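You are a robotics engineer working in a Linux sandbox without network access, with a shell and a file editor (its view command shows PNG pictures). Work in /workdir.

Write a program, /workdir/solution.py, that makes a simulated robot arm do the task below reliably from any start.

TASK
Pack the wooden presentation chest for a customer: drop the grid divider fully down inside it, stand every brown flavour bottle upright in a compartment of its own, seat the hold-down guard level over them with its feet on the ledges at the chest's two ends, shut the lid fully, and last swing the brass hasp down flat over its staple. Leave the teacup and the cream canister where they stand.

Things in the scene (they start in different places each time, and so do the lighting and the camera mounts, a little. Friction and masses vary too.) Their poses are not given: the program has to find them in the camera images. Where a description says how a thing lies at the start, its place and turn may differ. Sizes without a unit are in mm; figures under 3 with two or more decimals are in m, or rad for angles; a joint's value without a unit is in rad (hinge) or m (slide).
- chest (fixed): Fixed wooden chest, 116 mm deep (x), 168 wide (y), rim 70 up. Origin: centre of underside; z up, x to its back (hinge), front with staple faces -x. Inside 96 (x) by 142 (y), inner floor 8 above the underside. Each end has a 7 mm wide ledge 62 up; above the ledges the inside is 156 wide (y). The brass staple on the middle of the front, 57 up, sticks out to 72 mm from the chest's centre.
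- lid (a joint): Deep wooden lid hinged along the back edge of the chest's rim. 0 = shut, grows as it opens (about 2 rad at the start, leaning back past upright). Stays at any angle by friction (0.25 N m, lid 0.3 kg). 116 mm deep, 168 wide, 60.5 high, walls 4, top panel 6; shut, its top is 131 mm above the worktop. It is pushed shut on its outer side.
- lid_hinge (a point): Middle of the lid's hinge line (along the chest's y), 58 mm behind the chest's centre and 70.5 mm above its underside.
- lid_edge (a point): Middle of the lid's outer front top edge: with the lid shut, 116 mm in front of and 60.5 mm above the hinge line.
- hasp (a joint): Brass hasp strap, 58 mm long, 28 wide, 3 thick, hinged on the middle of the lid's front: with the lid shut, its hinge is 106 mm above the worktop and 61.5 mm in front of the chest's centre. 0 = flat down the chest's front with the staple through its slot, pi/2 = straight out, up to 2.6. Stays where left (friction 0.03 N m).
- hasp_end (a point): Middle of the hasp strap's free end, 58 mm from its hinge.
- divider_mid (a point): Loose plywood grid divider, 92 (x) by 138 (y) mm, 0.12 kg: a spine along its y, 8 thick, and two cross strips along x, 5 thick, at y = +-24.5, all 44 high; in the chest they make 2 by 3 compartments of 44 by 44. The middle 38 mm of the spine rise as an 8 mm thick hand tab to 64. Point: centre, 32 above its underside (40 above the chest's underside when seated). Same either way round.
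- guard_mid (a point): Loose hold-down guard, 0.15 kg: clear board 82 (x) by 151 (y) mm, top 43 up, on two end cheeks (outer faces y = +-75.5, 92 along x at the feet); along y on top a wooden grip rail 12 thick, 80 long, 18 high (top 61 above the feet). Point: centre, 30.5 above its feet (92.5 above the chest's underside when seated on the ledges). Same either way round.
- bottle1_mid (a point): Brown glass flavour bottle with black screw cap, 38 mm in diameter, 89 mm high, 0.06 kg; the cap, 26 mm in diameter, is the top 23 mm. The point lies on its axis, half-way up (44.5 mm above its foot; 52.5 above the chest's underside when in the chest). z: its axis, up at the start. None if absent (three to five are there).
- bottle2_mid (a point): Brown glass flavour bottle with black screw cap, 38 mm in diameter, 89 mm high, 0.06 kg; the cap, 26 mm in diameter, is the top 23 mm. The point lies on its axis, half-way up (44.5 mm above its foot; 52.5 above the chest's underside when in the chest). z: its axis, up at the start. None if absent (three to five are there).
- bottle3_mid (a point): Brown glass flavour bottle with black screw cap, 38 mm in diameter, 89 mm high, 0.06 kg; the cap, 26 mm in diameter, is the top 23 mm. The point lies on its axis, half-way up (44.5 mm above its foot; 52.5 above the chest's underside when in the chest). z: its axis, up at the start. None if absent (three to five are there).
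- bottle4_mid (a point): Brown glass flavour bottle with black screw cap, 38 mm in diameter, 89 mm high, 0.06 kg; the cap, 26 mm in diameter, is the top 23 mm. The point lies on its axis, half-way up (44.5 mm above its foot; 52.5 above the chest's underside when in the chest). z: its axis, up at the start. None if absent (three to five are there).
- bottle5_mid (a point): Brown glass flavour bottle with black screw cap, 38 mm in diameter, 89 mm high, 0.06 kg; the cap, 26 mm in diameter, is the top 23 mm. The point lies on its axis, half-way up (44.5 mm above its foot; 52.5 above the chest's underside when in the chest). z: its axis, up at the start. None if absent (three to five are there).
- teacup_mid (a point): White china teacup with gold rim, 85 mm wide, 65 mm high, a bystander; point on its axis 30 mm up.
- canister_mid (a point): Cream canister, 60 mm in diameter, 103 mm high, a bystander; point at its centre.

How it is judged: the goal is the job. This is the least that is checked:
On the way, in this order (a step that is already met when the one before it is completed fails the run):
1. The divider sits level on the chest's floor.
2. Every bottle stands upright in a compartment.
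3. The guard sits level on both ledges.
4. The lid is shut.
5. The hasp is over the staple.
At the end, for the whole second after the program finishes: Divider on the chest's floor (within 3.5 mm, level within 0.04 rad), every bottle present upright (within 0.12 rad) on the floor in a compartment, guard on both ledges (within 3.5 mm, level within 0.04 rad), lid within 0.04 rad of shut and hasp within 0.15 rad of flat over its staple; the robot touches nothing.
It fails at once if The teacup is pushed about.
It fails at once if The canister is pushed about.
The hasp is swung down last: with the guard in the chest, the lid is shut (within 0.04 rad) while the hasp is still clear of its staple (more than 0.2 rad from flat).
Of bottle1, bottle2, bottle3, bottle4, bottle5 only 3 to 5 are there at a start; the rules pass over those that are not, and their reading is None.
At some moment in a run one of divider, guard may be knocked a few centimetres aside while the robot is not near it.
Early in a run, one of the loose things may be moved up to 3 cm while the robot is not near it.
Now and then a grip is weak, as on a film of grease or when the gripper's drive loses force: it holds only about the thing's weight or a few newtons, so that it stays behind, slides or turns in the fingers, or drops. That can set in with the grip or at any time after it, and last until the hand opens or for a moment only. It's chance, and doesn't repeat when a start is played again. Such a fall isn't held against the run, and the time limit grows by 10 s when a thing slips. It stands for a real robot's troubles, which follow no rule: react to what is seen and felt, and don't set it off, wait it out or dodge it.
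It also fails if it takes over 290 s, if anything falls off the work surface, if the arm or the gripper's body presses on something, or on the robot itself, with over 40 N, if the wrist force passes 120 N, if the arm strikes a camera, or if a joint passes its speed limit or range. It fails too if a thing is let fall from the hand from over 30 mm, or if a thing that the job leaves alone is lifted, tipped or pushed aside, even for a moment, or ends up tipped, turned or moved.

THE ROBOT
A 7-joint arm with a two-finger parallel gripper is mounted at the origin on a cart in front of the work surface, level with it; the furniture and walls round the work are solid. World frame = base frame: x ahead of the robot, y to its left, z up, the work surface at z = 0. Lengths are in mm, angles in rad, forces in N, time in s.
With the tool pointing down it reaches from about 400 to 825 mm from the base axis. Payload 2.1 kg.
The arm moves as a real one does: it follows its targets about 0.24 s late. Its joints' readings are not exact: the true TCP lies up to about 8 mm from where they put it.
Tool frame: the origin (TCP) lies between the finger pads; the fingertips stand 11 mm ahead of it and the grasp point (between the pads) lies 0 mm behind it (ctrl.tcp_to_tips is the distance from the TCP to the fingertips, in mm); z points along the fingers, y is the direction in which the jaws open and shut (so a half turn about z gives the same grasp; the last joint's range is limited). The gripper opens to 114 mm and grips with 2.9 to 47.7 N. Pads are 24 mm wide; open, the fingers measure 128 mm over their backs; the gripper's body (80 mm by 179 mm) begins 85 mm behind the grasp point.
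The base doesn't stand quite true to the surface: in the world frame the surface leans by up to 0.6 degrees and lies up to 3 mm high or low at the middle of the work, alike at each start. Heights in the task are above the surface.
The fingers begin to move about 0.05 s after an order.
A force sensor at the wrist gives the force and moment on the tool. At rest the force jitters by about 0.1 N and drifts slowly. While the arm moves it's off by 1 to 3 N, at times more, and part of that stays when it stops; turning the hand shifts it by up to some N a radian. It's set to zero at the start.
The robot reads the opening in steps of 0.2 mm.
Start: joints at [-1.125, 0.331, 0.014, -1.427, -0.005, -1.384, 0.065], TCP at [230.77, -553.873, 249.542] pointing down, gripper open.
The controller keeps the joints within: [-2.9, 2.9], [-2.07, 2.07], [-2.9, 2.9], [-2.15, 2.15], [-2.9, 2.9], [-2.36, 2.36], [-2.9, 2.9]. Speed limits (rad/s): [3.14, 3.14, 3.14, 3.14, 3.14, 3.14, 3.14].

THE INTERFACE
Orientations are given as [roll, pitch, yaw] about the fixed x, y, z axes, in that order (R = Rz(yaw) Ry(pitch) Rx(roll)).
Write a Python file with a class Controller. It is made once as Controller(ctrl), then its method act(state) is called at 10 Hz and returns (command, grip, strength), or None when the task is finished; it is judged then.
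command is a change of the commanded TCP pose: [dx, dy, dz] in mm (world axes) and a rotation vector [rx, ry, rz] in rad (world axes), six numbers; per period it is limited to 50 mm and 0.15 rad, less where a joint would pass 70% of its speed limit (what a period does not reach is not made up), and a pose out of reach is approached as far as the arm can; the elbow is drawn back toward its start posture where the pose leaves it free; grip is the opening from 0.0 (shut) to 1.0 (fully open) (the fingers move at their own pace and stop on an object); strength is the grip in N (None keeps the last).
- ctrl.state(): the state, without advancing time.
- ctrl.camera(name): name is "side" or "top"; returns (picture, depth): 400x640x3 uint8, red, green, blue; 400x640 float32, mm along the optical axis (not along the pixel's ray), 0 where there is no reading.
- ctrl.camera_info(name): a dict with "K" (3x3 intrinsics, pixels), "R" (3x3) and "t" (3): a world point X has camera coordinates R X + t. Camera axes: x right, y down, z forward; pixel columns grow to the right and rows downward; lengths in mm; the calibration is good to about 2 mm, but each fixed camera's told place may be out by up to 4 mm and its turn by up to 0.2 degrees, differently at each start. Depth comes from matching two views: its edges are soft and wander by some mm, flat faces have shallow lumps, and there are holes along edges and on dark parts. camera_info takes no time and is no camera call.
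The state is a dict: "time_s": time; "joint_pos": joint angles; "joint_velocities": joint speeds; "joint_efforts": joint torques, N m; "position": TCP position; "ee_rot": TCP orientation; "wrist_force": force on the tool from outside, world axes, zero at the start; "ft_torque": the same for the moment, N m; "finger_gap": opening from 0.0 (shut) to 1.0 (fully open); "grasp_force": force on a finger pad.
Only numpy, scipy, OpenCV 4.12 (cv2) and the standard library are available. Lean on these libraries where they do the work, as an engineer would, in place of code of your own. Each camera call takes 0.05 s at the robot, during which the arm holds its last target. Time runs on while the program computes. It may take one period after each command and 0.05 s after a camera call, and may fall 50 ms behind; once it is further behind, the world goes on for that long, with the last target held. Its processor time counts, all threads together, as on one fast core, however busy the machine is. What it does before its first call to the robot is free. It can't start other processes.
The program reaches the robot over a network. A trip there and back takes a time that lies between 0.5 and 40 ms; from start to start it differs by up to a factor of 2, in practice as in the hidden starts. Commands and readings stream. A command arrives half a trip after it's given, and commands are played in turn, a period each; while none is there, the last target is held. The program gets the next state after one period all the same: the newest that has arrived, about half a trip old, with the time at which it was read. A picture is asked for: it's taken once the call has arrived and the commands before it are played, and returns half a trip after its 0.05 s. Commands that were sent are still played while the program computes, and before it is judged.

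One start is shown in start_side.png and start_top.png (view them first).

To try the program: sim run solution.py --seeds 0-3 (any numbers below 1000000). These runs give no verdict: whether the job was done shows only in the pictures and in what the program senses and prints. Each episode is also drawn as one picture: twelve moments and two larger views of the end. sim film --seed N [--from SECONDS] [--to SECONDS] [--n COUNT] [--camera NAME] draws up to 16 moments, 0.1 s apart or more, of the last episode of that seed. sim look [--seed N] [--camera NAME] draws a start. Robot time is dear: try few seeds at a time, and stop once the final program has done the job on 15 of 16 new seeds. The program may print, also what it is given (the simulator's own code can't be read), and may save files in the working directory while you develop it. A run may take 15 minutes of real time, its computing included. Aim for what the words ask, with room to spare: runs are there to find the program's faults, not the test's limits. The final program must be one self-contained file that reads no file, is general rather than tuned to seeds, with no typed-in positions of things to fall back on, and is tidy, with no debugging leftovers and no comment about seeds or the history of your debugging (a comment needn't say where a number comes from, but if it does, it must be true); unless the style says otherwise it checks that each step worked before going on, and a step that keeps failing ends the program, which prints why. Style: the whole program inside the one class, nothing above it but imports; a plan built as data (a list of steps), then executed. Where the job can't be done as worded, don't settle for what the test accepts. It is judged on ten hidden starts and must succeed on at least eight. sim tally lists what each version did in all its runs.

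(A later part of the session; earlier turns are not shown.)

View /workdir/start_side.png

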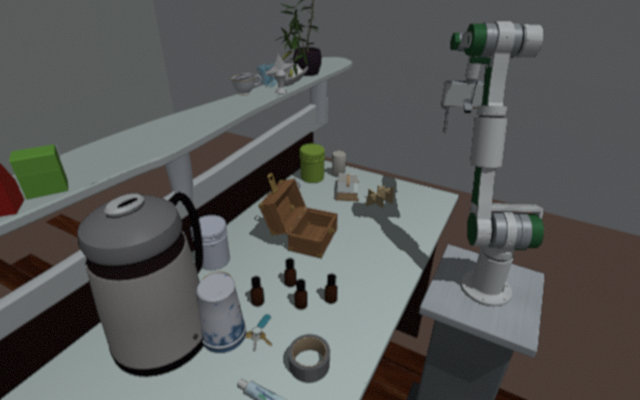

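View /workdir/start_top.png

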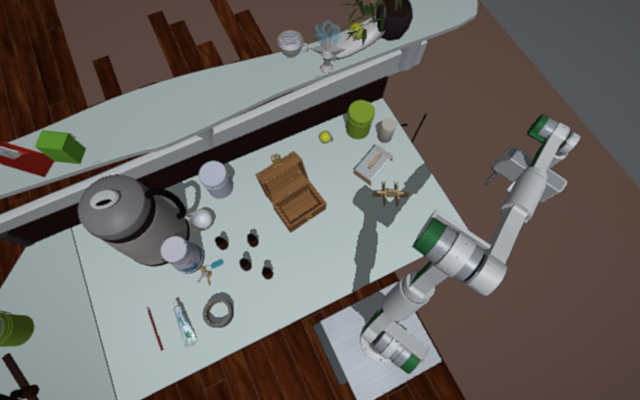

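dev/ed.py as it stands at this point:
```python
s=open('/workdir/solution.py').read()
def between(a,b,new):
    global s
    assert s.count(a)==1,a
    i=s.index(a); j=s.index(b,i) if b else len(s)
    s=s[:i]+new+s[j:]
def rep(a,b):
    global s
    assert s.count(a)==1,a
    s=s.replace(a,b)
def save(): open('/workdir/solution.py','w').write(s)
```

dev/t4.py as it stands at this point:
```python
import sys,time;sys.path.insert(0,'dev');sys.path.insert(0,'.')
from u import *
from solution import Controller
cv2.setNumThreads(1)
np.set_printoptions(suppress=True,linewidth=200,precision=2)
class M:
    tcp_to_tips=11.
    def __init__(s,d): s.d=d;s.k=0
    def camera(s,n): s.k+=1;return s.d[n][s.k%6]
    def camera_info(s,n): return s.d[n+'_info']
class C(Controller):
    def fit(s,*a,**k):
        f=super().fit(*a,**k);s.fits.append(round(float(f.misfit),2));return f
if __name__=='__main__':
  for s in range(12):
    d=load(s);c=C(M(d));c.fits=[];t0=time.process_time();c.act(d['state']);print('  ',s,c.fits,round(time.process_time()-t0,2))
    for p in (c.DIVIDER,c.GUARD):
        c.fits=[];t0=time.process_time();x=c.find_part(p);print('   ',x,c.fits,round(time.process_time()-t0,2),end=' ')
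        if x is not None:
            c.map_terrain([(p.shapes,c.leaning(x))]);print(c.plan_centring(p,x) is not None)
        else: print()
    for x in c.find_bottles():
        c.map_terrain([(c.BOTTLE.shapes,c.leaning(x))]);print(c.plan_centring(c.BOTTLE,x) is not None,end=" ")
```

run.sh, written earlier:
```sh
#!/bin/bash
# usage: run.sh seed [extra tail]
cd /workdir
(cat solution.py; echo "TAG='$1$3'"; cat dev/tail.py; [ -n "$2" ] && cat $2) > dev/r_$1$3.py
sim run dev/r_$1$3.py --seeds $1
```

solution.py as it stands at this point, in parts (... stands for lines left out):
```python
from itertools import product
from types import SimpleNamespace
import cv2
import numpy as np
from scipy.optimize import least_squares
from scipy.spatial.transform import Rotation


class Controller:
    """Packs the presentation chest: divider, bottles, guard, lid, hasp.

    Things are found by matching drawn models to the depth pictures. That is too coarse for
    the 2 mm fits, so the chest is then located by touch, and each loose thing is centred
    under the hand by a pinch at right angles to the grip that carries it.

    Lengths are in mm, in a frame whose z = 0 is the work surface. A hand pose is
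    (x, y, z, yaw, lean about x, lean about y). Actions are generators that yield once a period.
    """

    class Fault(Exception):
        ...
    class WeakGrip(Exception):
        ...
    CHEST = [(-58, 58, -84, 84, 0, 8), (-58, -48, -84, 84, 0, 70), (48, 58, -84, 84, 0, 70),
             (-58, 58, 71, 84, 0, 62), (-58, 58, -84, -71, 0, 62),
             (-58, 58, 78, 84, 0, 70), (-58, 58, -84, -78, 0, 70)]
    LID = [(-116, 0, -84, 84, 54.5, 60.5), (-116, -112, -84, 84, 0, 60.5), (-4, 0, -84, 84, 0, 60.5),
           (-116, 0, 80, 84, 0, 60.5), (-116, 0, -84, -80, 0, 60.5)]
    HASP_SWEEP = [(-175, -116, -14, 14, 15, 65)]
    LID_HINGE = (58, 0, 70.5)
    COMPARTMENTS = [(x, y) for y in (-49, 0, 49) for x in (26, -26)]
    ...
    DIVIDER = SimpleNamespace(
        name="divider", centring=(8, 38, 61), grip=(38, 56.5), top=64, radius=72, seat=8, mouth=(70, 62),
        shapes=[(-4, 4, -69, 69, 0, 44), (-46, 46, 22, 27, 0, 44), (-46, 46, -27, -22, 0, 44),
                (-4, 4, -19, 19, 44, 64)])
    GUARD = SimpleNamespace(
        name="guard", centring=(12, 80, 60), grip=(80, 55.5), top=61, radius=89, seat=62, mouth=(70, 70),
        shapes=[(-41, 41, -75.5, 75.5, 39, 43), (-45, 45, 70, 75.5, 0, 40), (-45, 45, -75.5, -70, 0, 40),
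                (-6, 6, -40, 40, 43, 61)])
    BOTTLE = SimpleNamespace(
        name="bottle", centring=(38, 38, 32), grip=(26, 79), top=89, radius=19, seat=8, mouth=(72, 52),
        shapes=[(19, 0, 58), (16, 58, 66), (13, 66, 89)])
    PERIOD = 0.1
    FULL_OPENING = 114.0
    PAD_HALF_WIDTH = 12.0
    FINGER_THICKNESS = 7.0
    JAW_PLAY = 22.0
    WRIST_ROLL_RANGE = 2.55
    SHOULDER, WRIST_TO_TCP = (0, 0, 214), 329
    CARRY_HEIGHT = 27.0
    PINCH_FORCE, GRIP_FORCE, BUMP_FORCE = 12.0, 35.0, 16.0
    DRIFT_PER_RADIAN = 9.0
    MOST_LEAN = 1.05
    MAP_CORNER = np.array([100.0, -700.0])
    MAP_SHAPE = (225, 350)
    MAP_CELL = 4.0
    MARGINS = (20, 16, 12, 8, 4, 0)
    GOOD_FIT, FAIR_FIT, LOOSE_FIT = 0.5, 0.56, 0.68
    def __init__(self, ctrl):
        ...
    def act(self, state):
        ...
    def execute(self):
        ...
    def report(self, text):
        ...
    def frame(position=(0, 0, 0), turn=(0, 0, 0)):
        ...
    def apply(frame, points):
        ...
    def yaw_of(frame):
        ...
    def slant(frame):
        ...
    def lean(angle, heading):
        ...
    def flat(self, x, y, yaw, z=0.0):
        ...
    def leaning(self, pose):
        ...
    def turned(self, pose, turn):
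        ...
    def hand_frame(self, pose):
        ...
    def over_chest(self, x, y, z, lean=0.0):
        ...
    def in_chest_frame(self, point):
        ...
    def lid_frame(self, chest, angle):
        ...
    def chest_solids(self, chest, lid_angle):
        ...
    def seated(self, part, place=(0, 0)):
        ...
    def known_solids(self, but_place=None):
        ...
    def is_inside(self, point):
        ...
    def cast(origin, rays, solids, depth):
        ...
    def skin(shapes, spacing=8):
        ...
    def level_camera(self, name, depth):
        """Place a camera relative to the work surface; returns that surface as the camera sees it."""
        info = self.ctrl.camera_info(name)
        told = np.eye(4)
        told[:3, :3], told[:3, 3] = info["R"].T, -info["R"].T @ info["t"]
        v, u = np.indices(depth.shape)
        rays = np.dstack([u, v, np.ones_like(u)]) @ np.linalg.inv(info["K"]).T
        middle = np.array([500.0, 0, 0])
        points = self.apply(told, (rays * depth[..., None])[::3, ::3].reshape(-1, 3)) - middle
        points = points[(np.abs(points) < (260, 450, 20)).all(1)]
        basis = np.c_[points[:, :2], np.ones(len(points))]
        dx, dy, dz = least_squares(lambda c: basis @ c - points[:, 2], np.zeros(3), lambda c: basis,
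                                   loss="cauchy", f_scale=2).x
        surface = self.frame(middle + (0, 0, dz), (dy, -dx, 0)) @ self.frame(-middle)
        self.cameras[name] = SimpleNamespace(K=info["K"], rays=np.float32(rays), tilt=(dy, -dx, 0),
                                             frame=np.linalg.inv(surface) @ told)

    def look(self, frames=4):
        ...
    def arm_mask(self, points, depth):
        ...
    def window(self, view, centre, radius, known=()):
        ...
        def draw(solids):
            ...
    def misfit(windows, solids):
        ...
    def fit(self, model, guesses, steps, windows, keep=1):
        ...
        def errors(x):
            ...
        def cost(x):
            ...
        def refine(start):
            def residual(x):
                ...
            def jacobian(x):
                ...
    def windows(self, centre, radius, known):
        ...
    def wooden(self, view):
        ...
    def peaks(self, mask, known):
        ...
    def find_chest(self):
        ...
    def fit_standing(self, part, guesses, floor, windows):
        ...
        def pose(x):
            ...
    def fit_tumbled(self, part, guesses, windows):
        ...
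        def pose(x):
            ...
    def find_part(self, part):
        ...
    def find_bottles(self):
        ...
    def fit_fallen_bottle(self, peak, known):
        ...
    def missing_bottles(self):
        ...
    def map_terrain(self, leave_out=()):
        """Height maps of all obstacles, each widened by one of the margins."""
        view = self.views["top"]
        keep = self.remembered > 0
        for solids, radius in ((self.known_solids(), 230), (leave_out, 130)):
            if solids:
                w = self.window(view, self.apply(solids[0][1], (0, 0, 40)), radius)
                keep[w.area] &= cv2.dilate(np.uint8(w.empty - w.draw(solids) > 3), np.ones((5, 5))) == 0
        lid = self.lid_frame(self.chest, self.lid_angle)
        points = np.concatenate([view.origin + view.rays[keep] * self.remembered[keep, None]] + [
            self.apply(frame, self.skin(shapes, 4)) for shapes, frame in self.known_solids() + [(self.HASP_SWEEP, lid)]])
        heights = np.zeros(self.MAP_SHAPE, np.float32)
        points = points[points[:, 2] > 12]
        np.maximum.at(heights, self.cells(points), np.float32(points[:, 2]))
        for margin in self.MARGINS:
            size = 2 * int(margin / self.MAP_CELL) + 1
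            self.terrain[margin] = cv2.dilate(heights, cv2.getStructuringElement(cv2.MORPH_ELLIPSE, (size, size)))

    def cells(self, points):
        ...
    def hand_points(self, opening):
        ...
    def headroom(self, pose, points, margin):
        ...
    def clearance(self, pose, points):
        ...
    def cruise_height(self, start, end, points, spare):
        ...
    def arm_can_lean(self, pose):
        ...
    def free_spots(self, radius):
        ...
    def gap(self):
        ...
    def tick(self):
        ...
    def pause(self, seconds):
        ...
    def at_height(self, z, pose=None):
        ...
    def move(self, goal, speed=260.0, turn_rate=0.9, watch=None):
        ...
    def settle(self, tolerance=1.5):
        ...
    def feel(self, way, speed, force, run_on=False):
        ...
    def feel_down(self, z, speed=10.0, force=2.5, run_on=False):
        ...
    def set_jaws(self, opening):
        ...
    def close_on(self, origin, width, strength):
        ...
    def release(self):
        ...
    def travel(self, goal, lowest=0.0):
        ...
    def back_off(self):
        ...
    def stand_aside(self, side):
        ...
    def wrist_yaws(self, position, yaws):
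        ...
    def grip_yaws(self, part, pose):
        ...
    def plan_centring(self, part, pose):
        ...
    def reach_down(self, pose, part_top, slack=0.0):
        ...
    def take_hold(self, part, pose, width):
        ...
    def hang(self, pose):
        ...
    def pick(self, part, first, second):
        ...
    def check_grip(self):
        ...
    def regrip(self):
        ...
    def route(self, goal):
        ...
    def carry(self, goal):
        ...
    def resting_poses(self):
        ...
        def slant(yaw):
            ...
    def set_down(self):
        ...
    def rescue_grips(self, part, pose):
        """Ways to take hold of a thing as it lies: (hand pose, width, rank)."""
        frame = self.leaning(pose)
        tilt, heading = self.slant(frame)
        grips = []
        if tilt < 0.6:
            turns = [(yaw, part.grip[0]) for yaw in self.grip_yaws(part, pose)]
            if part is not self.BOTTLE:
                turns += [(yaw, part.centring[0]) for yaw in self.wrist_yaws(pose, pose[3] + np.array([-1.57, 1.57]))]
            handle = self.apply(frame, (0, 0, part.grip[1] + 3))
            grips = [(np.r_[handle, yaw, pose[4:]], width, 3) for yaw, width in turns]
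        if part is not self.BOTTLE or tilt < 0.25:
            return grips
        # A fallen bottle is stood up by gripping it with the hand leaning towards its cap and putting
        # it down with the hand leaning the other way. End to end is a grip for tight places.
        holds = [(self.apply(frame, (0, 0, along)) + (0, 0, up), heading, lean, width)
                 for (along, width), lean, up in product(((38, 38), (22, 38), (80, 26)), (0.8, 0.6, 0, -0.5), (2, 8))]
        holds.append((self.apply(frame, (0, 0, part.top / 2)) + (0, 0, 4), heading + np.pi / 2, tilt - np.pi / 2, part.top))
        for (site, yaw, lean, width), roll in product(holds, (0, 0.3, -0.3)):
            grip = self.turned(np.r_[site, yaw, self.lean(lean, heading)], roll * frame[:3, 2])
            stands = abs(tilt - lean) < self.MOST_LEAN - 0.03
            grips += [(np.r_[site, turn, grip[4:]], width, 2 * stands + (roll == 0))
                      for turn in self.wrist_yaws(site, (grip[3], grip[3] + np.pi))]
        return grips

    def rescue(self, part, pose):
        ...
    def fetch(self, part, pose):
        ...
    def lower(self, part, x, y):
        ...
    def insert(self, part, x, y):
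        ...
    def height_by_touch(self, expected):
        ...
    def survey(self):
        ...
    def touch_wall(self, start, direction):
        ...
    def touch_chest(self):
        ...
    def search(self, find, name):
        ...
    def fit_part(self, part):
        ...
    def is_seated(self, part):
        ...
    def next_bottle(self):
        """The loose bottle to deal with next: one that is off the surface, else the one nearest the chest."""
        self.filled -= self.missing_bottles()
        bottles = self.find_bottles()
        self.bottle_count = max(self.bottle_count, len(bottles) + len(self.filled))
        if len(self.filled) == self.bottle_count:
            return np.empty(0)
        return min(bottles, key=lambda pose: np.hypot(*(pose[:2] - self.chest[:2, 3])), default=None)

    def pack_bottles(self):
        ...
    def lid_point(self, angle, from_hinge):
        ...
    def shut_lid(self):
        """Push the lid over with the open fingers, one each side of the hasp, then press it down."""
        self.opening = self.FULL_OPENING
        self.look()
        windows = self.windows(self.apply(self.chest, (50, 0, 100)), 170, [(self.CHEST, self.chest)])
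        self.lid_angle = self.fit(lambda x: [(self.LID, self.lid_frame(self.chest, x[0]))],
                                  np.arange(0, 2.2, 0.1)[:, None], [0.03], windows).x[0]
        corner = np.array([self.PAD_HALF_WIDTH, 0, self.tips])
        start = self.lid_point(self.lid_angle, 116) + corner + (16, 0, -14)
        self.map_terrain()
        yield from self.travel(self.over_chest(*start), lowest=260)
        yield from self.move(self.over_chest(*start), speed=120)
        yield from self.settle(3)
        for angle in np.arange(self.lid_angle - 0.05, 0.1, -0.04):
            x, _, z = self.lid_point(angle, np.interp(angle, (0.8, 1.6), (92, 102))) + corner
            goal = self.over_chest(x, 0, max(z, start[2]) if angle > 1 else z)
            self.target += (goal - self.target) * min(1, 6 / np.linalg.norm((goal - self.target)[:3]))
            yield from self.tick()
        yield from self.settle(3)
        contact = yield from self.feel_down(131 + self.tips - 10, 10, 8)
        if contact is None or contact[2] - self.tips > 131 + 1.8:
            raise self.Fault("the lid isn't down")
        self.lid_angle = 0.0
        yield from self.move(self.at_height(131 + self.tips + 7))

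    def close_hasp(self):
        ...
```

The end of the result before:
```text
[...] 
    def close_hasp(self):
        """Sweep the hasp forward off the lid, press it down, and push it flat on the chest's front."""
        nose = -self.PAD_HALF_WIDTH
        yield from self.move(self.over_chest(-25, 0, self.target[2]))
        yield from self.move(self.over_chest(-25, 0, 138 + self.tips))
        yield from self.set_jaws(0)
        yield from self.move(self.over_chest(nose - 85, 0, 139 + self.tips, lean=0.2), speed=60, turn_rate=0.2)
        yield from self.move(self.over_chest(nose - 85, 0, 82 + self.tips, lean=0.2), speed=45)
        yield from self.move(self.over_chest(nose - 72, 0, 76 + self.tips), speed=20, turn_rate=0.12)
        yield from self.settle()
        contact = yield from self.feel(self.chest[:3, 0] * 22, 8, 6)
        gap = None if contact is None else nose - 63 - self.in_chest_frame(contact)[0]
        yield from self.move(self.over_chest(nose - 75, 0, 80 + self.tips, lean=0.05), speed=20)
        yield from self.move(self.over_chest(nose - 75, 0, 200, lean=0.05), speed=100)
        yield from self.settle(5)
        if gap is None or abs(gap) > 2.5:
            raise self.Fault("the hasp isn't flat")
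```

```bash
cd /workdir; python3 - <<'E'
import sys,re;sys.path.insert(0,'dev')
from ed import *
between("        lid = self.lid_frame(self.chest, self.lid_angle)\n        points = np.conc","        heights = np.zeros(self.MAP_SHAPE",'''        seen = view.origin + view.rays[keep] * self.remembered[keep, None]
        seen = seen[seen[:, 2] > 12]
        # Thin walls, such as the teacup's, look lower than they are.
        seen[:, 2] = np.maximum(seen[:, 2], np.minimum(2 * seen[:, 2], 68))
        modelled = self.known_solids() + [(self.HASP_SWEEP, self.lid_frame(self.chest, self.lid_angle))]
        points = np.concatenate([seen] + [self.apply(frame, self.skin(shapes, 4)) for shapes, frame in modelled])
''')
rep("        points = points[points[:, 2] > 12]\n","")
rep("corner + (16, 0, -14)","corner + (16, 0, -14 if self.lid_angle > 1.3 else 10)")
rep('"""Place a camera relative to the work surface; returns that surface as the camera sees it."""','"""Place a camera relative to the work surface, as its own depth picture shows that surface."""')
rep('''"""The loose bottle to deal with next: one that is off the surface, else the one nearest the chest."""''','''"""The loose bottle nearest the chest; an empty pose if all are packed, None if one is out of sight."""''')
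rep('''    under the hand by a pinch at right angles to the grip that carries it.''','''    under the hand by closing the jaws on it in two directions before it is carried.''')
rep('''        holds.append((self.apply(frame, (0, 0, part.top / 2)) + (0, 0, 4), heading + np.pi / 2, tilt - np.pi / 2, part.top))
''','''        middle = self.apply(frame, (0, 0, part.top / 2)) + (0, 0, 4)
        holds.append((middle, heading + np.pi / 2, tilt - np.pi / 2, part.top))
''')
save()
E
OMP_NUM_THREADS=1 python3 dev/t4.py | sed 's/  */ /g' | grep -o 'True\|False' | sort | uniq -c
rm -f data/look_* ; printf '%s\n' 100 101 102 103 104 105 | xargs -P3 -I{} sh -c 'dev/run.sh {} > data/o{}.txt 2>&1'; for s in 100 101 102 103 104 105; do grep -v ': done\|^1 run\|printed' data/o$s.txt | sed 's/  */ /g'; grep -c 'hasp down: done' data/o$s.txt; done
```

```text
      6 False
     65 True
seed 100: ran (163.51 s, 1.62 s of it while the program computed)
 peaks (forces smoothed over 0.04 s; joint_speed as a share of its limit): {'wrist_N': 13.66, 'joint_speed': 0.39}
 0.0 s 4 bottles in sight
 19.4 s DBG fetch divider [ 482.7 -248.8 0. 2.91 0. 0. ]
 36.6 s DBG divider (0,0) short -0.0
 40.0 s DBG fetch bottle [559.76 225.86 0. 0. 0. 0. ]
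 58.8 s DBG bottle (26,-49) short -0.4
 59.9 s DBG fetch bottle [388.55 236.72 0. 0. 0. 0. ]
 78.7 s DBG bottle (-26,-49) short -0.4
 79.8 s DBG fetch bottle [448.05 307.95 0. 0. 0. 0. ]
 99.2 s DBG bottle (26,0) short -0.3
 100.3 s DBG fetch bottle [535.82 329.01 0. 0. 0. 0. ]
 114.2 s DBG force dip 24.7
 119.8 s DBG bottle (-26,0) short -0.5
 124.3 s DBG fetch guard [ 402.47 -354.7 0. -0.16 0. 0. ]
 140.2 s DBG guard (0,0) short 0.1
seed 100 drawn, picture: /workdir/pics/film_30_100.png
1
seed 101: ran (200.63 s, 2.89 s of it while the program computed)
 peaks (forces smoothed over 0.04 s; joint_speed as a share of its limit): {'wrist_N': 15.79, 'joint_speed': 0.54}
 0.0 s 5 bottles in sight
 21.6 s DBG fetch divider [ 462.37 -389.95 0. 0.37 0. 0. ]
 39.8 s DBG divider (0,0) short -0.2
 43.2 s DBG fetch bottle [492.02 213.52 0. 0. 0. 0. ]
 61.6 s DBG bottle (26,-49) short -0.5
 62.7 s DBG fetch bottle [632.64 227.89 0. 0. 0. 0. ]
 62.7 s moving the bottle to where it can be picked up squarely
 76.5 s DBG fetch bottle [500.01 225.65 0. 0. 0. 0. ]
 95.2 s DBG bottle (-26,-49) short -0.3
 96.3 s DBG fetch bottle [456.44 291.46 0. 0. 0. 0. ]
 115.1 s DBG bottle (26,0) short -0.7
 116.2 s DBG fetch bottle [592.01 306.69 0. 0. 0. 0. ]
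 127.1 s DBG in hand [-1.5 -0. 80. ]
 135.6 s DBG bottle (-26,0) short -0.6
 136.7 s DBG fetch bottle [418.55 369.34 0. 0. 0. 0. ]
 155.7 s DBG bottle (26,49) short -0.8
 161.7 s DBG fetch guard [ 517.53 -179.13 0. -0.23 0. 0. ]
 177.4 s DBG guard (0,0) short -0.0
seed 101 drawn, picture: /workdir/pics/film_28_101.png
1
seed 102: ran (164.83 s, 1.93 s of it while the program computed)
 peaks (forces smoothed over 0.04 s; joint_speed as a share of its limit): {'wrist_N': 14.32, 'joint_speed': 0.52}
 0.0 s 4 bottles in sight
 19.8 s DBG fetch divider [ 523.66 -236.73 0. 0.36 0. 0. ]
 36.6 s DBG divider (0,0) short -0.1
 40.0 s DBG fetch bottle [414.99 247.51 0. 0. 0. 0. ]
 59.4 s DBG bottle (26,-49) short -0.2
 60.5 s DBG fetch bottle [344.21 267.74 0. 0. 0. 0. ]
 79.7 s DBG bottle (-26,-49) short -0.3
 80.8 s DBG fetch bottle [472.65 322.74 0. 0. 0. 0. ]
 100.0 s DBG bottle (26,0) short -0.3
 101.0 s DBG fetch bottle [581.72 320.93 0. 0. 0. 0. ]
 120.9 s DBG bottle (-26,0) short -0.5
 125.4 s DBG fetch guard [ 370.78 -326.05 0. 1.6 0. 0. ]
 141.1 s DBG guard (0,0) short -0.2
seed 102 drawn, picture: /workdir/pics/film_29_102.png
1
seed 103: ran (188.74 s, 2.02 s of it while the program computed)
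 peaks (forces smoothed over 0.04 s; joint_speed as a share of its limit): {'wrist_N': 14.21, 'joint_speed': 0.53}
 0.0 s 5 bottles in sight
 20.5 s DBG fetch divider [ 518. -358.19 0. 1.35 0. 0. ]
 36.8 s DBG divider (0,0) short 0.1
 40.2 s DBG fetch bottle [448.26 133.33 0. 0. 0. 0. ]
 59.0 s DBG bottle (26,-49) short 0.8
 60.1 s DBG fetch bottle [434.58 230.58 0. 0. 0. 0. ]
 79.5 s DBG bottle (-26,-49) short 0.9
 80.6 s DBG fetch bottle [507.74 321.49 0. 0. 0. 0. ]
 100.6 s DBG bottle (26,0) short 1.0
 101.7 s DBG fetch bottle [336.7 314.25 0. 0. 0. 0. ]
 121.2 s DBG bottle (-26,0) short 0.8
 122.3 s DBG fetch bottle [392.1 350.17 0. 0. 0. 0. ]
 142.1 s DBG bottle (26,49) short 1.0
 147.8 s DBG fetch guard [ 682.9 -249.19 0. 2.81 0. 0. ]
 165.2 s DBG guard (0,0) short 0.3
seed 103 drawn, picture: /workdir/pics/film_31_103.png
1
seed 104: ran (195.1 s, 2.36 s of it while the program computed)
 peaks (forces smoothed over 0.04 s; joint_speed as a share of its limit): {'wrist_N': 20.26, 'joint_speed': 0.38}
 0.0 s 5 bottles in sight
 19.3 s DBG fetch divider [ 527.22 -342.56 0. 2.76 0. 0. ]
 36.8 s DBG divider (0,0) short -0.1
 40.2 s DBG fetch bottle [387.58 226.29 0. 0. 0. 0. ]
 59.3 s DBG bottle (26,-49) short -0.8
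 60.4 s DBG fetch bottle [648.78 180.37 0. 0. 0. 0. ]
 71.4 s DBG in hand [-1.5 0. 80.1]
 80.9 s DBG bottle (-26,-49) short -1.5
 82.0 s DBG fetch bottle [435.43 299.72 0. 0. 0. 0. ]
 92.5 s DBG force dip 19.7
 92.6 s the grip on the bottle went weak, gripping again
 104.6 s DBG bottle (26,0) short -1.0
 105.7 s DBG fetch bottle [550.39 288.07 0. 0. 0. 0. ]
 125.2 s DBG bottle (-26,0) short -1.3
 126.3 s DBG fetch bottle [322.57 330.56 0. 0. 0. 0. ]
 145.8 s DBG bottle (26,49) short -0.7
 151.1 s DBG fetch guard [ 653.22 -221.26 0. 0.35 0. 0. ]
 171.6 s DBG guard (0,0) short -0.2
seed 104 drawn, picture: /workdir/pics/film_32_104.png
1
seed 105: ran (151.89 s, 3.28 s of it while the program computed)
 peaks (forces smoothed over 0.04 s; joint_speed as a share of its limit): {'wrist_N': 13.87, 'joint_speed': 0.52}
 0.0 s 3 bottles in sight
 21.3 s DBG fetch divider [ 548.65 -227.59 0. 1.48 0. 0. ]
 38.4 s DBG divider (0,0) short -0.2
 41.8 s DBG fetch bottle [452.54 258.75 0. 0. 0. 0. ]
 60.7 s DBG bottle (26,-49) short 0.1
 61.8 s DBG fetch bottle [352.08 279.81 0. 0. 0. 0. ]
 80.2 s DBG bottle (-26,-49) short 0.1
 81.3 s DBG fetch bottle [519.73 333.88 0. 0. 0. 0. ]
 100.4 s DBG bottle (26,0) short 0.3
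 111.7 s DBG fetch guard [ 318.64 -366.6 0. 2.06 0. 0. ]
 128.7 s DBG guard (0,0) short 0.2
seed 105 drawn, picture: /workdir/pics/film_33_105.png
1
```

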